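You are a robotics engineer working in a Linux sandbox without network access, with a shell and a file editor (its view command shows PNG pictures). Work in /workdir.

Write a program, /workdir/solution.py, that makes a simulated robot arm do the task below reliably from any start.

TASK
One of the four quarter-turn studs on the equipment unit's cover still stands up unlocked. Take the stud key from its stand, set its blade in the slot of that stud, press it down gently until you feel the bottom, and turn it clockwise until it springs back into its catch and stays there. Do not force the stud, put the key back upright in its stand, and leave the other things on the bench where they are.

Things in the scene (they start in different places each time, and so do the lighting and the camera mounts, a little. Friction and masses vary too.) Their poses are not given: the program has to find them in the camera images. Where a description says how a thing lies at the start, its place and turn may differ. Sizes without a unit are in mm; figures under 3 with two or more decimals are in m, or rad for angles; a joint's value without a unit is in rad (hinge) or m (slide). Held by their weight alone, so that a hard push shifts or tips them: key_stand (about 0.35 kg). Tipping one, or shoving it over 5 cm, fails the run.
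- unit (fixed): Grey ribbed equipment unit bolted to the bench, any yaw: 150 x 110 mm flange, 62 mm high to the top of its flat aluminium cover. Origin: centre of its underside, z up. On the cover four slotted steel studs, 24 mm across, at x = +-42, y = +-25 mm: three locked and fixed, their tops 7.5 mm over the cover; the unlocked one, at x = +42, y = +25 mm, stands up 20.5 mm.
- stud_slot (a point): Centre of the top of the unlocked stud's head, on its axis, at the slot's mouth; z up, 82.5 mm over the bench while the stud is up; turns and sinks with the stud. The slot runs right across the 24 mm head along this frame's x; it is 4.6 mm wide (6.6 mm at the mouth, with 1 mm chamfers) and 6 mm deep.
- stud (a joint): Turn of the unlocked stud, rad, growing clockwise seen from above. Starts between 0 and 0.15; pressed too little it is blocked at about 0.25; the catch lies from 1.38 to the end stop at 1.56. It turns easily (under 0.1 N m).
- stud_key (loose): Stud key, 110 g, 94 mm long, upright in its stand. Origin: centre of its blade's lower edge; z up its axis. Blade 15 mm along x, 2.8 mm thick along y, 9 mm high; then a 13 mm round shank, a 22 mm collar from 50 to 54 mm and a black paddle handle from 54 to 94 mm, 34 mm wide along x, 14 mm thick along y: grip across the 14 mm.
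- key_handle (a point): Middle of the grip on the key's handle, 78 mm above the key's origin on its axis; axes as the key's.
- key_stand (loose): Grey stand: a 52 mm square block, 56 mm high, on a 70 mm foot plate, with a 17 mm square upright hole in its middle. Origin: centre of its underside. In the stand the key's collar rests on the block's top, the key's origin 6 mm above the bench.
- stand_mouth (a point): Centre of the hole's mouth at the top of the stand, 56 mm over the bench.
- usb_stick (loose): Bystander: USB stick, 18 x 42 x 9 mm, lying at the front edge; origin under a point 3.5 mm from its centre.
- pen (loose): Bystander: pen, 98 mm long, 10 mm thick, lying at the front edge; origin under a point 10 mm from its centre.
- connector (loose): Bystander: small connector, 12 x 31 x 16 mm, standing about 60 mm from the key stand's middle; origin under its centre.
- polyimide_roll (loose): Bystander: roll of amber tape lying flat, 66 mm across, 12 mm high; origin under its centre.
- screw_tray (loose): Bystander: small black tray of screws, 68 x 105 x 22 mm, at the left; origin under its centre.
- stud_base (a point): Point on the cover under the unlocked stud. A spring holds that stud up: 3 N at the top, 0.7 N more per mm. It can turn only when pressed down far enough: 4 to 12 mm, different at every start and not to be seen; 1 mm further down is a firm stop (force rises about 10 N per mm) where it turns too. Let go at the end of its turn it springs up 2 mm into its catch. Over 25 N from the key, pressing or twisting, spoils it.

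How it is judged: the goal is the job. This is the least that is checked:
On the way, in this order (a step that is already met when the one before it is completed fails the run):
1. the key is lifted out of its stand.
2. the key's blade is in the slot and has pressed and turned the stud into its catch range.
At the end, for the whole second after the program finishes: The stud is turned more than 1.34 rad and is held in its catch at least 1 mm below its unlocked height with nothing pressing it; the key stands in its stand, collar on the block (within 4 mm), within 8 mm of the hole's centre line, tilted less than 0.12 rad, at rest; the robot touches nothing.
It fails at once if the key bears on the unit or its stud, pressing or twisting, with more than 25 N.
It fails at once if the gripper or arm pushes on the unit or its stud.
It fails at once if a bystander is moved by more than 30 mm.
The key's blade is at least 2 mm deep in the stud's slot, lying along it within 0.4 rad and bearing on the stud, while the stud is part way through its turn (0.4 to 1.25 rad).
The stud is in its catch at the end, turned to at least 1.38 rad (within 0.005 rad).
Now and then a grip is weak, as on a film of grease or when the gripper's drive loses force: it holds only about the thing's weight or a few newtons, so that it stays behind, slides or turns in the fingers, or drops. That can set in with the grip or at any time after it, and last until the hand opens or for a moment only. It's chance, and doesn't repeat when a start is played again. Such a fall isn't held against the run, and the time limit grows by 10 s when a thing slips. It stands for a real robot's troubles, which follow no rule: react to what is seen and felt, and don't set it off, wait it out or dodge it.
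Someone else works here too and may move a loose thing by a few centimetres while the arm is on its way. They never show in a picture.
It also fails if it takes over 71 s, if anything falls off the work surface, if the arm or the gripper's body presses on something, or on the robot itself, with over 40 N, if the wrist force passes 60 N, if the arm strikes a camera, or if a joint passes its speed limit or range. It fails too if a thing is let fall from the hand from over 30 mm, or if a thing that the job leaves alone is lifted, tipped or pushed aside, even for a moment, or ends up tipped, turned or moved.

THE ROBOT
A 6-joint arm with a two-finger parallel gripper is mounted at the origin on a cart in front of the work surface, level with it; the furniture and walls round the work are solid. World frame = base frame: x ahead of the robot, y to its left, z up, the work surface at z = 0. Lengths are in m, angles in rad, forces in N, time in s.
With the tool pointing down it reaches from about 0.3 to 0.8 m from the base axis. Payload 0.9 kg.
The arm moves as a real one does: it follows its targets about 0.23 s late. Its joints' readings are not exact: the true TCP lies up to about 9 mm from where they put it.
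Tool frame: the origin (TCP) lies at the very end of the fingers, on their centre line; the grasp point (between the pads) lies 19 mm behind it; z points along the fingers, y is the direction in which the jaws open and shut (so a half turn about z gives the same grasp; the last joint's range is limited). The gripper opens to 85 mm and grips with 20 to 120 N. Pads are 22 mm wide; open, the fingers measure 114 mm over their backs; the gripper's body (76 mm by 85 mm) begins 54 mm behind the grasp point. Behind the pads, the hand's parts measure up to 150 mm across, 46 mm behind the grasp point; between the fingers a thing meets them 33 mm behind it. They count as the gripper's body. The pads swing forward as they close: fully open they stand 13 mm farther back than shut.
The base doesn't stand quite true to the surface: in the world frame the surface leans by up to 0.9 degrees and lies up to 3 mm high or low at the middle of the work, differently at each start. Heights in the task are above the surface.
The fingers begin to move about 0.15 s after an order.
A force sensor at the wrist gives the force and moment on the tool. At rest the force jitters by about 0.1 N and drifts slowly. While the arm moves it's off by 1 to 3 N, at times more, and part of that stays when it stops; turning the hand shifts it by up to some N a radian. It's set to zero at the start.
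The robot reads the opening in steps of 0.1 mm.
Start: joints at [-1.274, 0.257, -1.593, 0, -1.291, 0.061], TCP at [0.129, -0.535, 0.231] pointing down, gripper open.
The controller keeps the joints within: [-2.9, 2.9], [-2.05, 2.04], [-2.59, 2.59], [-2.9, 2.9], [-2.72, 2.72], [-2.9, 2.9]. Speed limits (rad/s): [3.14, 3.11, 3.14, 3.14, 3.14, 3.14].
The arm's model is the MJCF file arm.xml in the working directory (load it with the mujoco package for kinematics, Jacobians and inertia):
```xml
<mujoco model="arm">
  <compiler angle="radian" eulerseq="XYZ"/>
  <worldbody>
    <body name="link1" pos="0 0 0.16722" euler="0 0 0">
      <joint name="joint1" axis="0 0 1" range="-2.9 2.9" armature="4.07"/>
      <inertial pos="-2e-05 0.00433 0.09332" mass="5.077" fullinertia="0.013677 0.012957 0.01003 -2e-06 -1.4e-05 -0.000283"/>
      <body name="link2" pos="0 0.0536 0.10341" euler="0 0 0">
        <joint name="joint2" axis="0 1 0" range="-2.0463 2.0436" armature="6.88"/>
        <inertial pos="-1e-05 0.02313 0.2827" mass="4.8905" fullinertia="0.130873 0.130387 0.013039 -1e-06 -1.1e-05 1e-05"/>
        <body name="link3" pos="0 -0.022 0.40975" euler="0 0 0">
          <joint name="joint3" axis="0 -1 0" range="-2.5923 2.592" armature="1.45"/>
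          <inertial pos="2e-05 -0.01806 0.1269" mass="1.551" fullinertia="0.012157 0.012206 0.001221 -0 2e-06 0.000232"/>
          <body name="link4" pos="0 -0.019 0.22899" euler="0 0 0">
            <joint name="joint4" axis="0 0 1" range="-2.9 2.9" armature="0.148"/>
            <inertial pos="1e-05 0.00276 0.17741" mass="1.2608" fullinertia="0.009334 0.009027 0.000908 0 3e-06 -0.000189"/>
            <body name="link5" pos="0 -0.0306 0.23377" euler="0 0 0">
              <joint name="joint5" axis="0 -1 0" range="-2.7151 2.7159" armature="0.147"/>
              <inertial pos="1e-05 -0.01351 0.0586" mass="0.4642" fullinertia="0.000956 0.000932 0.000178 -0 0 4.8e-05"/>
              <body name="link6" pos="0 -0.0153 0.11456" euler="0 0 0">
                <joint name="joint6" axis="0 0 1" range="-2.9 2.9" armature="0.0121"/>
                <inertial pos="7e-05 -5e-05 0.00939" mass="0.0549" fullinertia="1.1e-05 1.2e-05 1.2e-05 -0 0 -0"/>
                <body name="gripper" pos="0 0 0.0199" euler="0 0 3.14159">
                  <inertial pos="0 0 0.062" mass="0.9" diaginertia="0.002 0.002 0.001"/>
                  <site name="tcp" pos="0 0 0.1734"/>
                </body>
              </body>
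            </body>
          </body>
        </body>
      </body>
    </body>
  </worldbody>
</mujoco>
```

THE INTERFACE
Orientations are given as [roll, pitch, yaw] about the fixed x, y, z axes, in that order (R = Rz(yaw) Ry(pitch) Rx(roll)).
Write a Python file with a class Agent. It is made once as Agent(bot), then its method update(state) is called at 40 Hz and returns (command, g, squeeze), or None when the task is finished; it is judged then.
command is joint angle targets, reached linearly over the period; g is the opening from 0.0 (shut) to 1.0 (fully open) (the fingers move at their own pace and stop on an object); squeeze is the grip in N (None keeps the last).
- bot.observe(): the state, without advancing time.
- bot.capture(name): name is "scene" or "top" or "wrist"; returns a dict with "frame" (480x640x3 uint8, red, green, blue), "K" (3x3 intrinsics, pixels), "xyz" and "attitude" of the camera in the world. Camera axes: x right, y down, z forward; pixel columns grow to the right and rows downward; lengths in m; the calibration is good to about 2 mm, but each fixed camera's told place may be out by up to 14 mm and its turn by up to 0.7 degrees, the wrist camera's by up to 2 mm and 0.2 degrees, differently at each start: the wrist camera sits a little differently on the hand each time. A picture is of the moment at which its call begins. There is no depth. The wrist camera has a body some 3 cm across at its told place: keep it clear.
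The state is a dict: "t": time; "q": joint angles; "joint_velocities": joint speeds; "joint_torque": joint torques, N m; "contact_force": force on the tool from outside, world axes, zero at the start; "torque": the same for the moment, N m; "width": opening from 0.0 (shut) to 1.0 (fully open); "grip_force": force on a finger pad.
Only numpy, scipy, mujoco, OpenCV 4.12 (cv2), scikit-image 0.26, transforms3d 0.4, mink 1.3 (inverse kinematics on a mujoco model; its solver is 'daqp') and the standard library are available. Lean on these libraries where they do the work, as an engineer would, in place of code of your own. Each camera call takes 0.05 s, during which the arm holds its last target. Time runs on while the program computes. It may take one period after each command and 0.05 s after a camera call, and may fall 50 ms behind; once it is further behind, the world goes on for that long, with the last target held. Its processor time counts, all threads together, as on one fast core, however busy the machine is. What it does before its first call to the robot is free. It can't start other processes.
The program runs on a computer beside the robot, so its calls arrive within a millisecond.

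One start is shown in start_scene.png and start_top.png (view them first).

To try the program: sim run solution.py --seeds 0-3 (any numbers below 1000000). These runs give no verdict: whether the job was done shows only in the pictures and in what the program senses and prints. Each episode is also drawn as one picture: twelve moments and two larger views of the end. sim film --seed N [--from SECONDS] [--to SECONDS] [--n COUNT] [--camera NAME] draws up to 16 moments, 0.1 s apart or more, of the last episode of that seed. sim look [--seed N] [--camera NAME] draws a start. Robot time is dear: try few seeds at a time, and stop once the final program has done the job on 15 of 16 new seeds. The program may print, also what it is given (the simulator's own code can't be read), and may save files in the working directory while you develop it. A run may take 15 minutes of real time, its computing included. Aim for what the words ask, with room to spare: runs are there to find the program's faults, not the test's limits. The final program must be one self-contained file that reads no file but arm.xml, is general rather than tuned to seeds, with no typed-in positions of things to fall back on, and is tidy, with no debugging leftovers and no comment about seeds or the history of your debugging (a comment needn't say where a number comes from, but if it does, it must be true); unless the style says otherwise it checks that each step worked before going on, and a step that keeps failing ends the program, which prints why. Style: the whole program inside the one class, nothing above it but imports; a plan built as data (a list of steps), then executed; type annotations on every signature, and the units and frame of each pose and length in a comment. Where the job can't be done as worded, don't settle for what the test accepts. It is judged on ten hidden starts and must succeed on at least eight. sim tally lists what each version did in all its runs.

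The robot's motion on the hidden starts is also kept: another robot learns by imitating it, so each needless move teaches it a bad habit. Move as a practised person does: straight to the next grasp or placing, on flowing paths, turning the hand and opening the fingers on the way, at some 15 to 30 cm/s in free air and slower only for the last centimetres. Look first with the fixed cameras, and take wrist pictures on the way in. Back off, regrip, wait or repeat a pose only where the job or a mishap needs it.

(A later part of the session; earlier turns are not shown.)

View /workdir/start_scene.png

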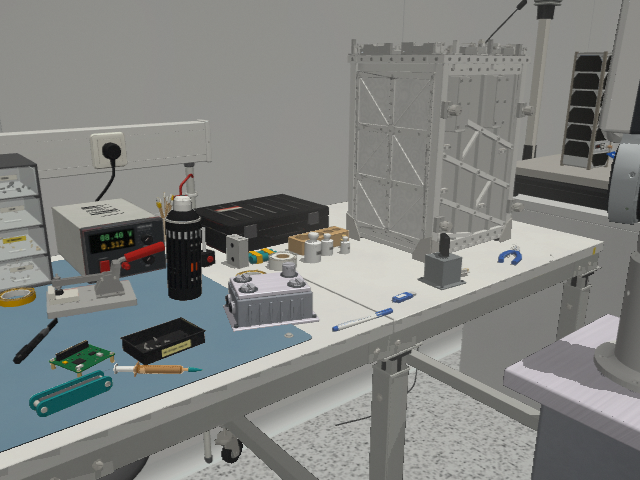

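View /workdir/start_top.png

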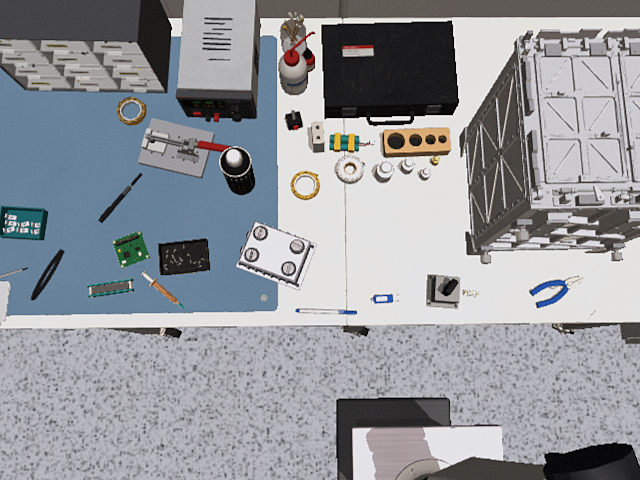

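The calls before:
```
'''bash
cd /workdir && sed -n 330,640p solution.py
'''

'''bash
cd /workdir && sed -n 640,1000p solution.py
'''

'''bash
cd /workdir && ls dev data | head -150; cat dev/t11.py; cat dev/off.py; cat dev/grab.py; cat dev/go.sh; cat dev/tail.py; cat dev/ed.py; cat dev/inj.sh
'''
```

```text
        self._retool(self._on_axis())

    def _carry_back(self) -> Iterator[None]:
        """Carries the key to the stand and starts it into the hole, the blade along a diagonal for more room."""
        self._retool(self.held)
        # The lower bound on the yaw keeps the wrist camera from jutting out to the right.
        self.stow_yaw = self._wrap(self.stand[5] + np.pi / 4, max(self._goal()[5] - np.pi / 4, -0.7), np.pi / 2)
        self._go(self._mouth_pose(0.055), 0.22, 0.45)
        yield from self._home_in(self._sight_stand, self._mouth_pose, 0.055, 0.6)
        self._go(self._mouth_pose(0.012), 0.1, 0.4)
        yield from self._confirm(self._sight_stand, self._mouth_pose, 0.012, 0.35, "the stand")
        self._go(self._mouth_pose(-0.013), 0.035, 0.3)
        while self._tip()[2] > self.stand[2] + 0.006:
            yield

    def _stow_key(self) -> Iterator[None]:
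        """Lowers the key until its collar is felt to land, and lets go."""
        seat = self.stand[2] - self.KEY_SUNK  # m, world z of the stowed key's blade
        self.unloaded = np.median([wrench[2] for wrench in self.wrenches[-60:]])
        if self._goal()[2] > seat + 0.008:
            self._go(self._at_height(seat + 0.005), 0.06, 0.3)
        self._go(self._at_height(seat - 0.005 - self._slack()), 0.011, 0.3)
        while self._push() < 5 and self._left() > 0:
            yield
        self._halt(self.LAG)
        if self._tip()[2] > seat + 0.025:
            self.snags += 1
            self._go(self._at_height(self.stand[2] + 0.03), 0.1, 0.3)
            raise self.Mishap("the key caught on the stand's mouth", "carry back")
        self.holding, self.opening = False, 0.4
        self.key = np.r_[self._goal()[:2], seat, 0, 0, self._goal()[5]]
        yield from self._wait(0.2)
        self._retool(np.zeros(6))
        if not self.locked:
            raise self.Mishap("the stud is not locked yet, so the key is gripped anew", "grip key")

    def _withdraw(self) -> Iterator[None]:
        """Lifts the hand clear and checks that the key stands in its stand."""
        self._go(self._grasp_pose(0.07), 0.15, 0.4)
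        yield from self._until_left(0.15)
        if not (yield from self._sight_key()):
            raise self.Mishap("the key is not seen in its stand", "withdraw")
        yield from self._until_left(-self.LAG)

    def _home_in(self, sight: Sight, target: Target, height: float, early: float) -> Generator[None, None, bool]:
        """Looks `early` s before the path ends and bends the path to end `height` m over the target as now seen.

        Returns whether the target was seen close to where the path was already heading.
        """
        yield from self._until_left(early)
        seen = yield from sight()
        shift = target(height) - self._goal()
        self._steer(shift)
        return seen and np.linalg.norm(shift[:2]) < 0.004 and abs(shift[5]) < 0.1

    def _confirm(self, sight: Sight, target: Target, height: float, early: float, what: str) -> Iterator[None]:
        """Homes in until the hand is seen to be on course; failing that, rises for a wider view."""
        for lead in (early, 0.1, 0.1):
            if (yield from self._home_in(sight, target, height, lead)):
                return
        self._go(target(height + 0.11), 0.2, 0.4)
        yield from self._home_in(sight, target, height + 0.11, 0.0)
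        raise self.Mishap(f"{what} is not where it was expected", self.step.name)

    def _close_on_key(self) -> Generator[None, None, View]:
        """Shuts the fingers, measures how the key lies in them and returns the picture that shows it."""
        self.opening = 0.0
        deadline = self.t + 0.9
        while self._left() > -0.05 or (self.t < deadline and (self._gap() > 0.0145 or self.state["grip_force"] < 1)):
            yield
        view = yield from self._glance()
        if not 0.011 < self._gap() < 0.017:
            raise self.Mishap("the fingers did not close on the handle", "reach key")
        expected = self._pose(self.hand_at_shot.inverse() @ self._frame(self.key)) * [1, 0, 1, 0, 0, 0]  # hand frame
        seen, _ = self._fit(self._hand_view(view), self.handle, expected, [0.002, 0.0005, 0.001, 0, 0.01, 0])
        # The pads centre the key between them, so a sideways offset is the camera's error.
        self.camera_shift[1] -= seen[1]
        self.held = np.r_[seen[0], 0, expected[2], 0, seen[4], 0]
        self.held_seen = self._fit_held(self._hand_view(view), seen)[0] * [1, 0, 1, 1, 1, 1]
        self.holding = True
        return view

    # --------------------------------------------------------------------------------------------------- targets

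    def _grasp_pose(self, height: float) -> np.ndarray:
        """Pose of the hand `height` m above its grip on the standing key."""
        return np.r_[self.key[:2], self.key[2] + self.KEY_GRIP + height, 0, 0, self.key[5]]

    def _slot_pose(self, height: float) -> np.ndarray:
        """Pose of the tip `height` m above the slot's mouth."""
        return np.r_[self._place(self.unit, self.STUD) + [0, 0, height], 0, 0, self.slot_yaw]

    def _mouth_pose(self, height: float) -> np.ndarray:
        """Pose of the tip `height` m above the stand's mouth; after snags, a little off along the blade."""
        off = (0.0, 0.0, 0.0025, -0.0025)[self.snags % 4]  # m, key frame x
        along = np.array([np.cos(self.stow_yaw), np.sin(self.stow_yaw)])
        return np.r_[self.stand[:2] + off * along, self.stand[2] + height, 0, 0, self.stow_yaw]

    def _at_height(self, z: float) -> np.ndarray:
        """Pose of the tip straight above or below the path's end, at `z` (m, world)."""
        return np.r_[self._goal()[:2], z, self._goal()[3:]]

    def _on_axis(self) -> np.ndarray:
        """Pose (hand frame) at the blade's level on the hand's axis, about which the stud is turned."""
        return self.held * [0, 0, 1, 0, 0, 0]

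    def _slack(self) -> float:
        """How far (m) the key could slide up in the fingers."""
        return max(-self.held[2] - self.KEY_COLLAR, 0.0)

    # ---------------------------------------------------------------------------------------------------- motion

    def _command(self, t: float) -> np.ndarray:
        """Joint targets (rad) that put the tip on its reference for time `t`, allowing for lag and friction."""
        self.tcp_task.set_target(self._frame(self._reference(t)) @ self._frame(self.tool).inverse() @ self.half_turn)
        before = self.planned.q
        for _ in range(3):
            self.planned.integrate_inplace(mink.solve_ik(self.planned, [self.tcp_task], 1.0, "daqp", 1e-8), 1.0)
        moved, elapsed = self.planned.q - before, max(t - self.last_time, self.PERIOD)
        # A joint that turns back gets a push over its friction. The push fades as the servo takes it over,
        # which the servo does only at low speed and load.
        self.heading += np.clip((np.sign(moved) - self.heading) * (1 - np.exp(-np.abs(moved) / 2e-4)), -0.6, 0.6)
        target = self.planned.q + self.STICTION * (self.heading - self.taken_up)
        if np.abs(moved).max() < 0.3 * elapsed and self._wrench(2)[2] < 4:
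            self.taken_up += (self.heading - self.taken_up) * (1 - np.exp(-elapsed / 0.16))
        rate = (target - self.last_target) / elapsed
        self.last_time, self.last_target = t, target
        return target + self.LEAD * rate

    def _reference(self, t: float) -> np.ndarray:
        """Pose of the tip that is wanted at time `t`."""
        pose = self.base.copy()
        for leg in self.legs:
            phases = (t - leg.start - np.array([0, leg.duration])) / leg.ramp
            ramps = np.clip(phases, 0, 1)
            gained, lost = ramps**3 - ramps**4 / 2 + np.maximum(phases - 1, 0)
            pose += leg.shift * (gained - lost) * leg.ramp / leg.duration
        return pose

    def _goal(self) -> np.ndarray:
        """Pose of the tip at the path's end."""
        return self.base + sum(leg.shift for leg in self.legs)

    def _left(self) -> float:
        """Seconds until the path ends; negative once it has."""
        return max((leg.start + leg.duration + leg.ramp for leg in self.legs), default=0.0) - self.t

    def _go(self, goal: np.ndarray, speed: float, ramp: float, spin: float = 1.5) -> None:
        """Extends the path to the tip pose `goal` at `speed` m/s and `spin` rad/s, blending in over `ramp` s."""
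        shift = goal - self._goal()
        duration = max(np.linalg.norm(shift[:3]) / speed, np.abs(shift[3:]).max() / spin, 0.05)
        start = max([self.t] + [leg.start + leg.duration + (leg.ramp - ramp) / 2 for leg in self.legs])
        self.legs.append(self.Leg(start, duration, ramp, shift))

    def _steer(self, shift: np.ndarray) -> None:
        """Moves the path's end by `shift` (m, rad, world), starting now."""
        duration = max(np.linalg.norm(shift[:3]) / 0.1, np.abs(shift[3:]).max() / 1.2, self._left() - 0.45, 0.02)
        self.legs.append(self.Leg(self.t, duration, 0.25, shift))

    def _halt(self, rewind: float) -> None:
        """Ends a slow path at once, where the reference was `rewind` s ago."""
        self.base, self.legs = self._reference(self.t - rewind), []

    def _brake(self) -> None:
        """Ends a fast path by slowing down from now on."""
        self.legs = [leg for leg in self.legs if leg.start < self.t]
        for leg in self.legs:
            kept = min(1.0, (self.t - leg.start) / leg.duration)
            leg.duration, leg.shift = leg.duration * kept, leg.shift * kept

    def _retool(self, tool: np.ndarray) -> None:
        """Puts the tip at the pose `tool` (hand frame) without moving the hand."""
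        now = self._reference(self.t)
        self.base += self._pose(self._frame(now) @ self._frame(self.tool).inverse() @ self._frame(tool), now[5]) - now
        self.tool = tool.copy()

    def _until_left(self, seconds: float) -> Iterator[None]:
        """Follows the path until `seconds` before its end."""
        while self._left() > seconds:
            yield

    def _wait(self, seconds: float) -> Iterator[None]:
        """Lets `seconds` pass."""
        end = self.t + seconds
        while self.t < end:
            yield

    # ----------------------------------------------------------------------------------------------------- touch

    def _sense(self, state: dict[str, Any]) -> None:
        """Takes in a state of the robot."""
        self.state, self.t = state, state["t"]
        self.measured.update(state["q"])
        tcp = self.measured.get_transform_frame_to_world("tcp", "site")
        self.hand = self._pose(tcp @ self.half_turn, state["q"][0] - state["q"][5])  # pose, world
        self.wrenches.append(np.r_[state["contact_force"], state["torque"]])

    def _tip(self) -> np.ndarray:
        """Pose of the tip by the joints' readings."""
        return self._pose(self._frame(self.hand) @ self._frame(self.tool), self.hand[5])

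    def _wrench(self, samples: int) -> np.ndarray:
        """Mean of the last readings of force (N) and moment (N m), world axes."""
        return np.mean(self.wrenches[-samples:], axis=0)

    def _push(self) -> float:
        """Force (N) with which the key presses down."""
        return self._wrench(2)[2] - self.unloaded

    def _gap(self) -> float:
        """Distance (m) between the pads."""
        return self.state["width"] * self.JAW_SPAN

    def _grip_weak(self) -> bool:
        """Whether the pads press with much less than was ordered."""
        return self.state["grip_force"] < self.SQUEEZE / 2

    # ----------------------------------------------------------------------------------------------------- sight

    def _capture(self, name: str) -> View:
        """Takes a picture (world frame). The lower rows of a wrist picture show the hand and are not used."""
        shot = self.bot.capture(name)
        grey = cv2.GaussianBlur(cv2.cvtColor(shot["frame"], cv2.COLOR_RGB2GRAY).astype(np.float32), (0, 0), 0.7)
        hidden = np.ones(grey.shape, np.uint8)
        hidden[3:-3, 3:-3] = 0
        pos = np.array(shot["xyz"], float)
        if name == "wrist":
            hidden[282:] = 1
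            self.hand_at_shot = self._frame(self.hand)
            pos += self.hand_at_shot.rotation().apply(self.camera_shift)
        self.t = self.bot.observe()["t"]
        rot = Rotation.from_euler("xyz", shot["attitude"]).as_matrix()
        return self.View(grey, hidden, np.array(shot["K"], float), pos, rot)

    def _glance(self) -> Generator[None, None, View]:
        """Takes a wrist picture on the move, first sending a command that bridges the camera call."""
        self.ahead = self.PERIOD
        yield
        return self._capture("wrist")

    def _hand_view(self, view: View) -> View:
        """The last wrist picture in the hand frame, with the held handle's edge by the left finger uncovered."""
        to_hand = self.hand_at_shot.inverse()
        hidden = view.hidden.copy()
        hidden[282:300, 200:268] = 0
        return self.View(view.grey, hidden, view.K, to_hand.apply(view.pos), to_hand.rotation().as_matrix() @ view.rot)

    def _calibrate_wrist(self, view: View) -> None:
        """Finds the wrist camera's true place on the hand from the outlines of the open pads."""
        view = self._hand_view(view)
        view.hidden[:] = 1
        view.hidden[270:340, 20:440] = view.hidden[340:368, 110:390] = view.hidden[368:400, 110:300] = 0
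        pads, quality = self._fit(view, self.pads, np.zeros(6), [0.0015, 0.0015, 0.0015, 0, 0, 0], (8, 5, 3, 2))
        if quality > 0.5:
            self.camera_shift -= pads[:3]

    def _spot_key(self, top: View) -> Generator[None, None, bool]:
        """Finds the stand that has a key's handle on it in the top picture."""
        centre, yaws = np.r_[self.WORK_CENTRE, self.MOUTH_HEIGHT], np.arange(0, np.pi / 2, 0.16)
        best = 0.0
        for guess in (yield from self._search(top, self.stand_plates, centre, self.WORK_REACH, yaws, 4)):
            yield
            spread = [0.003, 0.003, 0, 0, 0, 0.1]
            stand, quality = self._fit(top, self.handle_room + self.stand_parts, guess, spread, (2, 2))
            key, key_quality = self._fit_stowed_key(top, stand, (2, 2))
            if quality + key_quality > best:
                best, self.stand, self.key = quality + key_quality, stand, key
        self.key[5] = self._wrap(self.key[5], -1.0, np.pi)
        return best > 0.9

    def _spot_unit(self, top: View, scene: View) -> Generator[None, None, bool]:
        """Finds the unit by its four washers in the top picture; the scene picture shows which stud stands up."""
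        centre, yaws = np.r_[self.WORK_CENTRE, self.COVER_HEIGHT], np.arange(0, np.pi, 0.1)
        guess, = yield from self._search(top, self.washers, centre, self.WORK_REACH, yaws, 1)
        yield
        self.unit, quality = self._fit(top, self.washers + self.cover, guess, [0.003, 0.003, 0, 0, 0, 0.1], (2, 2))
        # The two cameras disagree by centimetres, so the model is first slid across the scene picture.
        dx, dy = (cv2.Sobel(np.log(scene.grey + 20), -1, *axis) for axis in ((1, 0), (0, 1)))
        steepness = cv2.magnitude(dx, dy) + 0.4
        slides = np.mgrid[-26:27, -26:27].reshape(2, -1).T  # px
        fits = []
        for pose in (self.unit, self._opposite(self.unit)):
            yield
            marks = self._outline(scene, self.unit_parts, pose)
            pixels = scene.project(marks[:, :3]).round().astype(int) + slides[:, None]
            u, v = np.clip(pixels, 0, [639, 479]).transpose(2, 0, 1)
            across = (dx[v, u] * marks[:, 3] + dy[v, u] * marks[:, 4]) / steepness[v, u]
            slide = slides[np.where(marks[:, 5] == 0, np.abs(across), across * marks[:, 5]).mean(1).argmax()]
            distance = (pose[:3] - scene.pos) @ scene.rot[:, 2]  # m along the camera's axis
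            guess = pose + np.r_[scene.rot[:, :2] @ slide * distance / scene.K[0, 0], 0, 0, 0]
            fits.append(self._fit(scene, self.unit_parts, guess, [0.003, 0.003, 0.003, 0.01, 0.01, 0.03], (2, 2)))
        seen = self._best(fits)[0]
        self._weigh_studs(scene, seen if np.cos(seen[5] - self.unit[5]) > 0 else self._opposite(seen))
        return quality > 0.45

    def _weigh_studs(self, view: View, unit: np.ndarray) -> None:
        """Adds a picture's evidence on which stud stands up, the unit being seen in it at the pose `unit`.

        The unit's pose is turned by half a turn if the evidence so far favours the opposite stud.
        """
        for sign, pose in ((1, unit), (-1, self._opposite(unit))):
            raised, locked = (self._support(view, parts, pose, 2) for parts in (self.raised_stud, self.locked_stud))
            self.stud_evidence += sign * (raised - locked)
        if self.stud_evidence < 0:
            self.unit, self.stud_evidence = self._opposite(self.unit), -self.stud_evidence

    def _sight_key(self) -> Generator[None, None, bool]:
        """Measures the stand and the key in it with the wrist camera; False if they are not seen."""
        view = yield from self._glance()
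        stand, quality = yield from self._find_stand(view, self.handle_room)
        key, key_quality = self._fit_stowed_key(view, stand, (7, 5, 3, 2))
```

```text
        key, key_quality = self._fit_stowed_key(view, stand, (7, 5, 3, 2))
        if quality < 0.4:
            return False
        self.stand = stand
        if key_quality < 0.4:
            self.key[:3] = stand[:3] - [0, 0, self.KEY_SUNK]
            return False
        # Of the two ways round, the one nearer to the hand's course, unless that is far to the right.
        self.key = np.r_[key[:5], self._wrap(key[5], np.clip(self.key[5] - np.pi / 2, -1.6, -0.6), np.pi)]
        return True

    def _sight_stand(self) -> Generator[None, None, bool]:
        """Measures the held key and the empty stand with the wrist camera; False if the stand is not seen."""
        view = yield from self._glance()
        self._sight_held(view)
        self._retool(self.held)
        stand, quality = yield from self._find_stand(view, self.hole)
        if quality < 0.4:
            return False
        self.stand = stand
        self.stow_yaw = self._wrap(stand[5] + np.pi / 4, self.stow_yaw - np.pi / 4, np.pi / 2)
        return True

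    def _sight_stud(self) -> Generator[None, None, bool]:
        """Measures the held key and the unit with the wrist camera; False if the unit is not seen."""
        view = yield from self._glance()
        self._sight_held(view)
        self._retool(self._on_axis())
        spread = [0.005, 0.005, 0.004, 0.008, 0.008, 0.05]
        fits = [self._fit(view, self.unit_parts, self._level(self.unit), spread)]
        if not self.unit_sighted or fits[0][1] < 0.45:
            yaws = self.unit[5] + np.array([-0.05, 0, 0.05])
            for guess in (yield from self._search(view, self.washers, self.unit[:3], (0.042, 0.042), yaws, 2)):
                yield
                fits.append(self._fit(view, self.unit_parts, guess, spread))
        unit, quality = self._best(fits)
        if quality < 0.33:
            return False
        self.unit, self.unit_sighted = unit, True
        self._weigh_studs(view, unit)
        self.slot_yaw = self._wrap(self.unit[5] - self.START_ANGLE, self.slot_yaw - np.pi / 2, np.pi)
        return True

    def _sight_held(self, view: View) -> float:
        """Follows the key in the fingers by its handle, and masks it in `view`. Returns how far (m) it slipped."""
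        local = self._hand_view(view)
        seen, quality = self._fit_held(local, self.held_seen)
        if quality < 0.6:
            # Hand frame: the key slid along its axis and swung about the middle of the pads, 19 mm above the TCP.
            guesses = [np.array([-length * np.sin(tilt), 0, 0.019 - length * np.cos(tilt), 0, tilt, 0])
                       for length in np.arange(0.072, 0.105, 0.008) for tilt in np.arange(-0.6, 0.61, 0.12)]
            guess = guesses[np.argmax([self._support(local, self.handle, guess, 6) for guess in guesses])]
            other, other_quality = self._fit_held(local, guess)
            if other_quality > quality + 0.1:
                seen, quality = other, other_quality
        slip = float(np.linalg.norm((seen - self.held_seen)[:3]))
        if quality > 0.5 and slip > 0.0015:
            self.held, self.held_seen = self.held + seen - self.held_seen, seen
        else:
            slip = 0.0
        for corners in self.key_solids:
            self._mask(view.hidden, cv2.convexHull(local.project(self._place(self.held, corners)).astype(np.int32)), 7)
        return slip

    def _find_stand(self, view: View, top: list[Part]) -> Generator[None, None, tuple[np.ndarray, float]]:
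        """Pose and fit quality of the stand with `top` on it, searched for if it is not where it was."""
        fits = [self._fit_stand(view, top, self.stand)]
        if fits[0][1] < 0.58:
            yaws = np.arange(0, np.pi / 2, 0.13)
            for guess in (yield from self._search(view, self.stand_plates, self.stand[:3], (0.08, 0.08), yaws, 2)):
                yield
                fits.append(self._fit_stand(view, top, guess))
        return self._best(fits)

    def _fit_stand(self, view: View, top: list[Part], guess: np.ndarray) -> tuple[np.ndarray, float]:
        """Pose and fit quality of the stand with `top` on it, near the pose `guess`."""
        return self._fit(view, top + self.stand_parts, self._level(guess), [0.005, 0.005, 0.003, 0.01, 0.01, 0.1])

    def _fit_stowed_key(self, view: View, stand: np.ndarray, reaches: Sequence[int]) -> tuple[np.ndarray, float]:
        """Pose and fit quality of a key at any yaw in the stand at the pose `stand`; `reaches` as for `_fit`."""
        guesses = [np.r_[stand[:2], stand[2] - self.KEY_SUNK, 0, 0, yaw] for yaw in np.arange(0, np.pi, 0.2)]
        ranking = np.argsort([self._support(view, self.handle, guess, reaches[0]) for guess in guesses])
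        spread = [0.002, 0.002, 0, 0, 0, 0.2]
        return self._best([self._fit(view, self.handle, guesses[i], spread, reaches) for i in ranking[-2:]])

    def _fit_held(self, view: View, guess: np.ndarray) -> tuple[np.ndarray, float]:
        """Pose (hand frame, as are `view` and `guess`) and fit quality of a key that can slip between the pads."""
        return self._fit(view, self.handle, guess, [0.005, 0, 0.008, 0, 0.08, 0], (6, 4, 3, 2, 2))

    # ---------------------------------------------------------------------------------------------------- models

    def _build_models(self) -> None:
        """Describes the things as lists of parts, the upper ones first (m, each thing's own frame)."""
        block_top, foot = (self._prism(0.052, 0.052, [0]), 0), (self._prism(0.070, 0.070, [-0.052]), 1)
        self.stand_parts = [block_top, (self._prism(0.052, 0.052, [-0.052, 0]), 0), foot]
        self.stand_plates = [block_top, foot]
        self.hole = [(self._prism(0.017, 0.017, [0]), 1)]
        self.handle_room = [(self._cylinder(0.036, [0, 0.046]), None)]

        arc = np.linspace(0, np.pi / 2, 4)
        paddle = np.vstack([
            self._prism(0.0342 - 2 * inset, 0.014 - 2 * inset, [0.054 + rise, 0.094 - 2 * rise], 0.0032 - inset)
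            for inset, rise in 0.0019 * (1 - np.c_[np.sin(arc), np.cos(arc)])])
        self.handle = [(paddle, 1)]
        self.key_solids = [paddle, self._cylinder(0.022, [0.050, 0.054]), self._cylinder(0.013, [0.009, 0.050]),
                           self._prism(0.015, 0.0028, [0, 0.009])]

        seats = [self.STUD * [x, y, 0] for x in (1, -1) for y in (1, -1)]
        heads = [(self._cylinder(0.024, [0.0075]) + seat, -1) for seat in seats]
        self.raised_stud = [(self._cylinder(0.024, heights) + seats[0], 0) for heights in ([0.0205], [0.0015, 0.0205])]
        self.locked_stud = heads[:1]
        self.washers = [(self._cylinder(0.0325, [0.001]) + seat, 1) for seat in seats]
        self.cover = [(self._prism(0.122, 0.088, [0]), 0)]
        self.unit_parts = self.raised_stud + heads[1:] + self.washers + self.cover

        # Hand frame, fingers fully open: the rubber faces as they show in the wrist picture.
        pad = self._prism(0.0216, 0.037, [0.0425, 0.044], 0.0048)[:, [0, 2, 1]] + [0.0005, 0, 0.033]
        self.pads = [(pad * [1, side, 1], 1) for side in (1, -1)]

    @staticmethod
    def _prism(length: float, width: float, heights: Sequence[float], radius: float = 0.0) -> np.ndarray:
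        """Corners of a rectangle about the z axis, rounded by `radius`, at each of `heights` (all m)."""
        angles = (np.arange(24) + 0.5) * np.pi / 12
        rays = np.c_[np.cos(angles), np.sin(angles)]
        rim = np.sign(rays) * (np.array([length, width]) / 2 - radius) + radius * rays / np.cos(np.pi / 48)
        return np.array([(x, y, z) for x, y in np.unique(rim, axis=0) for z in heights])

    def _cylinder(self, diameter: float, heights: Sequence[float]) -> np.ndarray:
        """Corners of a circle about the z axis at each of `heights` (all m)."""
        return self._prism(diameter, diameter, heights, diameter / 2)

    def _warm_up(self) -> None:
        """Runs the image code once on a blank picture, so that its start-up cost is paid before the clock runs."""
        cv2.setNumThreads(1)
        grey = cv2.GaussianBlur(cv2.cvtColor(np.zeros((480, 640, 3), np.float32), cv2.COLOR_RGB2GRAY), (0, 0), 0.7)
        intrinsics = np.array([[600.0, 0, 320], [0, 600, 240], [0, 0, 1]])
        down = Rotation.from_euler("x", np.pi).as_matrix()
        blank = self.View(grey, np.zeros(grey.shape, np.uint8), intrinsics, np.r_[self.WORK_CENTRE, 1.4], down)
        self.stud_evidence = 0.0
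        for _ in self._spot_unit(blank, blank):
            pass

    # ---------------------------------------------------------------------------------------------- edge matching

    @staticmethod
    def _border(flat: np.ndarray, solid: np.ndarray, spacing: float) -> tuple[np.ndarray, np.ndarray, np.ndarray]:
        """Samples the convex outline of the 2D points `flat` every `spacing` (both in px, or both in m).

        Returns the samples as points of `solid` (the same corners in 3D), their outward normals, and the outline.
        """
        hull = cv2.convexHull(flat.astype(np.float32), returnPoints=False)[:, 0]
        following = np.roll(hull, -1)
        sides = flat[following] - flat[hull]
        lengths = np.linalg.norm(sides, axis=1) + 1e-12
        ends = np.cumsum(lengths)
        along = np.arange(spacing / 2, min(ends[-1], 2000 * spacing), spacing)
        side = np.searchsorted(ends, along)
        share = ((ends[side] - along) / lengths[side])[:, None]
        points = solid[hull[side]] * share + solid[following[side]] * (1 - share)
        return points, sides[side, ::-1] * [1, -1] / lengths[side, None], flat[hull]

    @staticmethod
    def _mask(hidden: np.ndarray, outline: np.ndarray, rim: int) -> None:
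        """Hides a convex outline (px), drawn with a line `rim` px thick."""
        cv2.fillConvexPoly(hidden, outline, 1)
        cv2.polylines(hidden, [outline], True, 1, rim)

    def _outline(self, view: View, parts: list[Part], pose: np.ndarray) -> np.ndarray:
        """Marks along the visible edges of a model at `pose` (the view's frame).

        Each row is a point (m, the view's frame), the edge's outward normal in the picture, and its contrast.
        """
        hidden, marks = view.hidden.copy(), []
        for corners, contrast in parts:
            solid = self._place(pose, corners)
            points, normals, outline = self._border(view.project(solid), solid, 2.5)
            if contrast is not None:
                u, v = np.clip(view.project(points).round(), 0, [639, 479]).astype(int).T
                marks.append(np.c_[points, normals, np.full(len(points), contrast)][hidden[v, u] == 0])
            self._mask(hidden, outline.round().astype(np.int32), 3)
        return np.vstack(marks)

    @staticmethod
    def _edges(view: View, marks: np.ndarray, reach: int) -> tuple[np.ndarray, np.ndarray]:
        """Offset (px, along the normal) and strength (0 to 1) of the likeliest edge within `reach` px of each mark."""
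        steps = np.arange(-reach - 1, reach + 1.1, 0.5)
        grid = (view.project(marks[:, :3])[:, None] + steps[:, None] * marks[:, None, 3:5]).astype(np.float32)
        profile = cv2.remap(view.grey, grid[..., 0], grid[..., 1], cv2.INTER_LINEAR, borderMode=cv2.BORDER_REPLICATE)
        slope = (profile[:, 2:] - profile[:, :-2]) / (profile.mean(1, keepdims=True) + 20)
        slope = np.where(marks[:, 5:] == 0, np.abs(slope), slope * marks[:, 5:])
        before, at, after = slope[:, :-2], slope[:, 1:-1], slope[:, 2:]
        offset = steps[2:-2] + 0.25 * (after - before) / np.maximum(2 * at - before - after, 1e-6)
        strength = np.where((at >= before) & (at > after) & (at > 0.02), at / (np.abs(at) + 0.05), 0)
        best = np.arange(len(marks)), (strength * np.exp(-(steps[2:-2] / reach) ** 2)).argmax(1)
        return np.where(strength[best] > 0, offset[best], 0), strength[best]

    def _support(self, view: View, parts: list[Part], pose: np.ndarray, reach: int) -> float:
        """How well (0 to 1) the edges within `reach` px bear out a model at `pose` (the view's frame)."""
        marks = self._outline(view, parts, pose)
        if len(marks) < 8:
            return 0.0
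        offset, strength = self._edges(view, marks, reach)
        return float(np.mean(strength * np.exp(-(2 * offset / reach) ** 2)))

    def _fit(self, view: View, parts: list[Part], guess: np.ndarray, spread: Sequence[float],
             reaches: Sequence[int] = (6, 4, 3, 2)) -> tuple[np.ndarray, float]:
        """Pulls a model from the pose `guess` (the view's frame) onto the picture's edges.

        `spread` (m, rad) is how unsure each part of the guess is, and `reaches` how far (px) each round looks for
        edges. Returns the pose and the fit's quality (0 to 1).
        """
        pose, total = guess.copy(), np.zeros(6)
        for reach in reaches:
            marks = self._outline(view, parts, pose)
            if len(marks) < 12:
                return pose, 0.0
            offset, strength = self._edges(view, marks, reach)
            local, normals = (marks[:, :3] - view.pos) @ view.rot, marks[:, 3:5]
            pull = np.c_[normals, -(normals * local[:, :2]).sum(1) / local[:, 2]] * view.K[0, 0] / local[:, 2:]
            pull = pull @ view.rot.T  # px along the normal for each m that the mark moves
            axes = Rotation.from_euler("z", pose[5]).as_matrix()
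            jacobian = np.c_[pull, np.cross(marks[:, :3] - pose[:3], pull) @ axes] * spread
            step = np.zeros(6)
            for scale in np.array([1, 0.5, 0.25, 0.25]) * reach:
                weighted = jacobian.T * strength / (1 + ((offset - jacobian @ step) / scale) ** 2) ** 2
                step = np.linalg.solve(weighted @ jacobian + np.eye(6), weighted @ offset - total)
            total += step
            pose = guess + total * spread
        return pose, float(np.mean(strength * np.exp(-(offset - jacobian @ step) ** 2)))

    def _search(self, view: View, plates: list[Part], centre: np.ndarray, reach: Sequence[float], yaws: np.ndarray,
                count: int) -> Generator[None, None, list[np.ndarray]]:
        """The `count` likeliest poses of a model of level plates within `reach` (m, xy) of `centre` (m, world).

        The picture is flattened onto each plate's level, and its edge directions, as complex numbers, are
        correlated with the plates' outlines at each of `yaws`. Squaring them makes the contrast's sign not matter.
        """
        cell = 0.0025  # m
        margin = int(max(np.linalg.norm(corners[:, :2], axis=1).max() for corners, _ in plates) / cell) + 2
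        w, h = (fft.next_fast_len(2 * int(half / cell + margin), True) for half in reach)
        origin = centre[:2] - np.array([w, h]) / 2 * cell  # m, world xy of the first cell
        layers = []
        for z, contrast in {(corners[0, 2], contrast) for corners, contrast in plates}:
            plane = np.c_[[cell / 2, 0, 0], [0, cell / 2, 0], np.r_[origin, centre[2] + z] - view.pos]
            flat, hidden = (cv2.warpPerspective(image, view.K @ view.rot.T @ plane, (2 * w, 2 * h),
                                                flags=cv2.INTER_LINEAR | cv2.WARP_INVERSE_MAP,
                                                borderMode=cv2.BORDER_REPLICATE) for image in (view.grey, view.hidden))
            flat = np.log(cv2.pyrDown(flat) + 20)
            field = cv2.Sobel(flat, -1, 1, 0) + 1j * cv2.Sobel(flat, -1, 0, 1)
            field *= (1 - hidden[::2, ::2]) / (np.abs(field) + 0.3)
            power = 1 if contrast else 2
            borders = [self._border(corners[:, :2], corners, cell) for corners, _ in plates if corners[0, 2] == z]
            spots, normals = (np.vstack([border[i][:, :2] for border in borders]) @ [1, 1j] for i in (0, 1))
            field = field**power / (np.abs(field) + 1e-6) ** (power - 1)
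            layers.append((fft.fft2(field), spots / cell, normals, power))
        best_yaw = np.zeros((h - 2 * margin, w - 2 * margin))
        best = np.full_like(best_yaw, -np.inf)
        for number, yaw in enumerate(yaws):
            if number % (300_000 // (w * h)) == 0:
                yield
            turn, spectrum = np.exp(1j * yaw), 0
            for field, spots, normals, power in layers:
                kernel, cells = np.zeros((h, w), np.complex64), np.round(-spots * turn)
                kernel[cells.imag.astype(int), cells.real.astype(int)] = (normals * turn).conj() ** power
                spectrum = spectrum + fft.fft2(kernel) * field
            score = fft.ifft2(spectrum).real[margin:-margin, margin:-margin]
            best_yaw[score > best] = yaw
            np.maximum(best, score, out=best)
        poses = []
        for _ in range(count):
            i, j = cv2.minMaxLoc(best)[3]
            poses.append(np.r_[origin + (np.array([i, j]) + margin) * cell, centre[2], 0, 0, best_yaw[j, i]])
            cv2.circle(best, (i, j), 4, -1e9, cv2.FILLED)
        return poses

    @staticmethod
    def _best(fits: list[tuple[np.ndarray, float]]) -> tuple[np.ndarray, float]:
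        """The fit of the highest quality."""
        return fits[np.argmax([quality for _, quality in fits])]

    # -------------------------------------------------------------------------------------------------- geometry

    @staticmethod
    def _frame(pose: Sequence[float]) -> mink.SE3:
        """The transform of a pose (m, rad, any frame)."""
        return mink.SE3.from_rotation_and_translation(mink.SO3.from_rpy_radians(*pose[3:]), np.array(pose[:3], float))

    def _pose(self, frame: mink.SE3, near: float = 0.0) -> np.ndarray:
        """The pose (m, rad) of a transform, its yaw within half a turn of `near`."""
        angles = frame.rotation().as_rpy_radians()
        return np.r_[frame.translation(), angles.roll, angles.pitch, self._wrap(angles.yaw, near - np.pi, 2 * np.pi)]

    def _place(self, pose: np.ndarray, points: np.ndarray) -> np.ndarray:
        """Points (m) of a thing's own frame, in the frame in which the thing's `pose` is given."""
        return points @ mink.SO3.from_rpy_radians(*pose[3:]).as_matrix().T + pose[:3]

    @staticmethod
    def _level(pose: np.ndarray) -> np.ndarray:
        """The pose without its roll and pitch."""
        return pose * [1, 1, 1, 0, 0, 1]

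    @staticmethod
    def _opposite(pose: np.ndarray) -> np.ndarray:
        """The pose turned by half a turn about its own z axis."""
        return pose * [1, 1, 1, -1, -1, 1] + [0, 0, 0, 0, 0, np.pi]

    @staticmethod
    def _wrap(angle: float, lowest: float, period: float) -> float:
        """The angle (rad) brought into the `period` that starts at `lowest`."""
        return lowest + (angle - lowest) % period
```

```text
data:
e1799217860882897119.pkl
e1799217863533379052.pkl
g1799217638188184681.pkl
g1799217638468172656.pkl
g1799217638510345758.pkl
g1799217640992337849.pkl
g1799217656656548483.pkl
g1799217659272351700.pkl
g1799217659515904038.pkl
g1799217662083537710.pkl
g1799221210740186908.pkl
g1799221211230634263.pkl
g1799221211495217470.pkl
g1799221211603232816.pkl
g1799221227812063375.pkl
g1799221228366752336.pkl
g1799221228733754231.pkl
g1799221229801588757.pkl
g1799221244251199562.pkl
g1799221244334464529.pkl
g1799221244771134692.pkl
g1799221249860920868.pkl
g1799221260078062071.pkl
g1799221260360051634.pkl
g1799221260864824480.pkl
g1799221267290026764.pkl
g1799221276212389653.pkl
g1799221276585295274.pkl
g1799221276764276529.pkl
g1799221283118908066.pkl
g1799221291233218427.pkl
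g1799221291309674039.pkl
g1799221291616882700.pkl
g1799221297782012821.pkl
g1799221303873836325.pkl
g1799221304112021547.pkl
g1799221304339680471.pkl
g1799221309360001725.pkl
g1799221316163340078.pkl
g1799221316487523005.pkl
g1799221317543085464.pkl
g1799221322096274504.pkl
g1799221332416239361.pkl
g1799221333414207298.pkl
g1799221333715184193.pkl
g1799221339725171333.pkl
g1799221348857202535.pkl
g1799221349910344561.pkl
g1799221350407234754.pkl
g1799221356317800657.pkl
g1799221365729087107.pkl
g1799221366155278892.pkl
g1799221367061346974.pkl
g1799221373110860717.pkl
g1799221382418632118.pkl
g1799221382849503069.pkl
g1799221383308211878.pkl
g1799221388659398850.pkl
r107a_20887.pkl
r176b_19486.pkl
r176b_20230.pkl
r23a7_20969.pkl
r3339_20420.pkl
r3817_20807.pkl
r3a01_20259.pkl
r3ab8_20980.pkl
r3c42_19184.pkl
r444b_20978.pkl
r5429_20898.pkl
r5437_18621.pkl
r57e6_19214.pkl
r588c_20571.pkl
r588c_20723.pkl
r5d39_20226.pkl
r71ce_19405.pkl
r7c65_21057.pkl
r7d16_19429.pkl
r8290_20262.pkl
r87b2_20679.pkl
r8967_21071.pkl
r8cae_21033.pkl
r8f19_19429.pkl
r97e9_19192.pkl
r9913_18633.pkl
r9c2b_19409.pkl
r9e6d_20957.pkl
rb1b1_20908.pkl
rbce3_20892.pkl
rbef5_19189.pkl
rc9e0_20527.pkl
rd746_19477.pkl
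rdc9c_20229.pkl
re6ed_20223.pkl
re821_21049.pkl
rfaac_20470.pkl

dev:
batch1.txt
common.py
crops.py
dry.py
ed.py
explore.py
go.sh
grab.py
inj.sh
inj_AM.py
inj_BF.py
inj_C.py
inj_D.py
inj_L.py
inj_S.py
inject.py
logged.py
off.py
plot.py
show.py
side.py
t1.py
t10.py
t11.py
t12.py
t2.py
t3.py
t4.py
t5.py
t6.py
t7.py
t8.py
t9.py
tail.py
turn.py
v1.py
v2.py
v2_solution.py
v3.py
v4.py
v5.py
v6.py
vis.py
from off import *
np.set_printoptions(precision=0)
def drain(g):
    try:
        while True: next(g)
    except StopIteration as e: return e.value
ims=[];rows=[]
for f in sorted(glob.glob('data/g*'))[8:]:
    g=pickle.load(open(f,'rb')); a=agent(g); V={}
    for n in('top','scene','wrist'): a.bot.c=dict(g[n],st=g['st']); V[n]=a._capture(n)
    a._calibrate_wrist(V['wrist']); k=drain(a._spot_key(V['top'])); u=drain(a._spot_unit(V['top'],V['scene']))
    q=a._support(V['top'],a.handle_room+a.stand_parts,a.stand,2),a._support(V['top'],a.handle,a.key,2),a._support(V['top'],a.washers+a.cover,a.unit,2)
    rows.append(np.r_[a.unit[:2]*1e3,a._place(a.unit,a.STUD)[:2]*1e3,a.stand[:2]*1e3,a.key[5]*100,np.array(q)*100,a.stud_evidence*100,a.camera_shift*1e4,k,u])
    im=g['top']['frame'].copy()
    for p,c in((a._place(a.unit,a.STUD),(255,0,0)),(a.key+[0,0,.09,0,0,0],(0,255,0))): cv2.circle(im,tuple(V['top'].project(p[None,:3])[0].astype(int)),9,c,1)
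    sc=g['scene']['frame'].copy(); cv2.circle(sc,tuple(V['scene'].project(a._place(a.unit,a.STUD)[None])[0].astype(int)),3,(255,0,0),-1)
    ims.append(np.vstack([im[190:330,220:490],sc[220:330,210:480]]))
rows=np.array(rows); print(rows[np.argsort(rows[:,1])])
save('a',np.vstack([np.hstack(ims[i:i+7]) for i in range(0,42,7)]+[np.hstack(ims[42:]+[ims[0]*0])]))
from show import *
import os; os.chdir('/workdir')
from solution import Agent
class FB:
    def observe(s): return s.c['st']
    def capture(s,n): return s.c
def agent(c):
    b=FB(); b.c=c; return Agent(b)
def view(a,c):
    a.bot.c=c; a._sense(c['st']); a.camera_shift=c['vars']['camera_shift']; return a._capture(c['name'])
def draw(a,view,parts,pose,f=3,n=110,c=None):
    o=a._outline(view,parts,pose); uv=view.project(o[:,:3])
    if c is None: c=uv.mean(0).round() if len(uv) else np.array([320,240.])
    c=np.array(c,float)
    im=cv2.getRectSubPix(view.grey,(2*n+1,2*n+1),tuple(c)); im=(255*(im/im.max())**.6).astype(np.uint8)
    im=cv2.cvtColor(cv2.resize(im,None,fx=f,fy=f,interpolation=cv2.INTER_CUBIC),cv2.COLOR_GRAY2RGB)
    for p in ((uv-c+n+.5)*f).astype(int):
        if (p>=0).all() and (p<im.shape[0]-1).all(): im[p[1]:p[1]+2,p[0]:p[0]+2]=(255,0,0)
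    return im
import numpy as np, pickle, os, time
class Agent:
    def __init__(s, bot):
        s.bot=bot
    def update(s, st):
        d={n:s.bot.capture(n) for n in ("scene","top","wrist")}
        d['st']=st
        n=len([f for f in os.listdir('/workdir/data') if f.startswith('g')])
        pickle.dump(d,open(f'/workdir/data/g{time.time_ns()}.pkl','wb'))
        np.set_printoptions(precision=4,suppress=True)
        for k in ("scene","top","wrist"): print(k,d[k]['xyz'],d[k]['attitude'],np.array(d[k]['K']).ravel())
        print(st)
        return None
#!/bin/bash
cd /workdir; cat solution.py dev/tail.py > dev/logged.py; sim run dev/logged.py --seeds $1


import pickle as _pk, time as _tm, hashlib as _hl
np.set_printoptions(precision=1, suppress=True, linewidth=200)
_Base = Agent
class _Bot:
    def __init__(s, bot): s.b = bot; s.shots = []; s.a = None
    def observe(s): return s.b.observe()
    def capture(s, n):
        st = s.b.observe(); c = s.b.capture(n); a = s.a
        s.shots.append(dict(c, name=n, st=st, step=a.step.name, vars={k: np.copy(getattr(a, k)) for k in ('stand', 'key', 'unit', 'held', 'held_seen', 'camera_shift', 'hand')}))
        return c
class Agent(_Base):
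    def __init__(s, bot):
        b = _Bot(bot); b.a = s; s._log = []; s._q = []; s._n = []; super().__init__(b); s._q = []
    def _best(s, fits):
        r = _Base._best(fits); s._q.append('%.2f' % r[1]); return r
    def _sight_held(s, v):
        r = super()._sight_held(v)
        if r: print('  %.1f slip' % s.t, s.held[[0, 2, 4]] * 1e3)
        return r
    def _steer(s, d):
        s._n.append('%.1f' % (np.linalg.norm(d[:2]) * 1e3)); super()._steer(d)
    def _press(s):
        s._n.append('| touch %.1f' % ((s.touch - s._slot_pose(0)[2]) * 1e3)); yield from super()._press()
        s._n.append('depth %.1f F %.1f' % ((s.touch - s._tip()[2]) * 1e3, s._push()))
    def _turn(s):
        z = s._tip()[2]; yield from super()._turn()
        s._n.append('angle %.2f dz %.2f F %.1f |' % (s.slot_yaw + .075 - s._tip()[5], (s._tip()[2] - z) * 1e3, s._wrench(8)[2] - s.unloaded))
    def _withdraw(s):
        s._n.append('| seat %.1f' % ((s.hand[2] + s.held[2] - s.stand[2]) * 1e3)); yield from super()._withdraw()
        s._n.append('stand %s key off %s ev %.2f' % (s.stand[:2] * 1e3, (s.key - s.stand)[:2] * 1e3, s.stud_evidence))
    def update(s, st):
        c0 = _tm.process_time()
        try: out = super().update(st)
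        except Exception:
            import traceback; traceback.print_exc(); out = None
        s._log.append(dict(st, step=s.step.name, ref=s._reference(st['t']), tip=s._tip(), cpu=_tm.process_time() - c0, cmd=None if out is None else np.copy(out[0]), g=s.opening, hd=s.heading.copy()))
        if out is None or s.t > 85:
            w = [(l['t'], l['grip_force']) for l in s._log if l['g'] == 0 and l['width'] < .175 and l['grip_force'] < 60]
            if len(w) > 3: print('WEAK %.2f..%.2f n=%d f=%.1f' % (w[1][0], w[-1][0], len(w), np.median([x[1] for x in w])))
            print(*s._n); 
            tag = _hl.md5(np.round(s.bot.shots[0]['xyz'], 5).tobytes()).hexdigest()[:4] + '_%d' % (_tm.time() % 1e5)
            _pk.dump((s._log, s.bot.shots), open(f'/workdir/data/r{tag}.pkl', 'wb')); print('LOG', tag, 'q', *s._q); return None
        return out
def edit(pairs,f='/workdir/solution.py'):
    s=open(f).read()
    for a,b in pairs:
        assert s.count(a)==1,(s.count(a),a)
        s=s.replace(a,b)
    open(f,'w').write(s)
#!/bin/bash
cd /workdir; cat solution.py dev/tail.py dev/inject.py | sed "s/@MODE@/$1/" > dev/inj_$1.py; sim run dev/inj_$1.py --seeds $2
```

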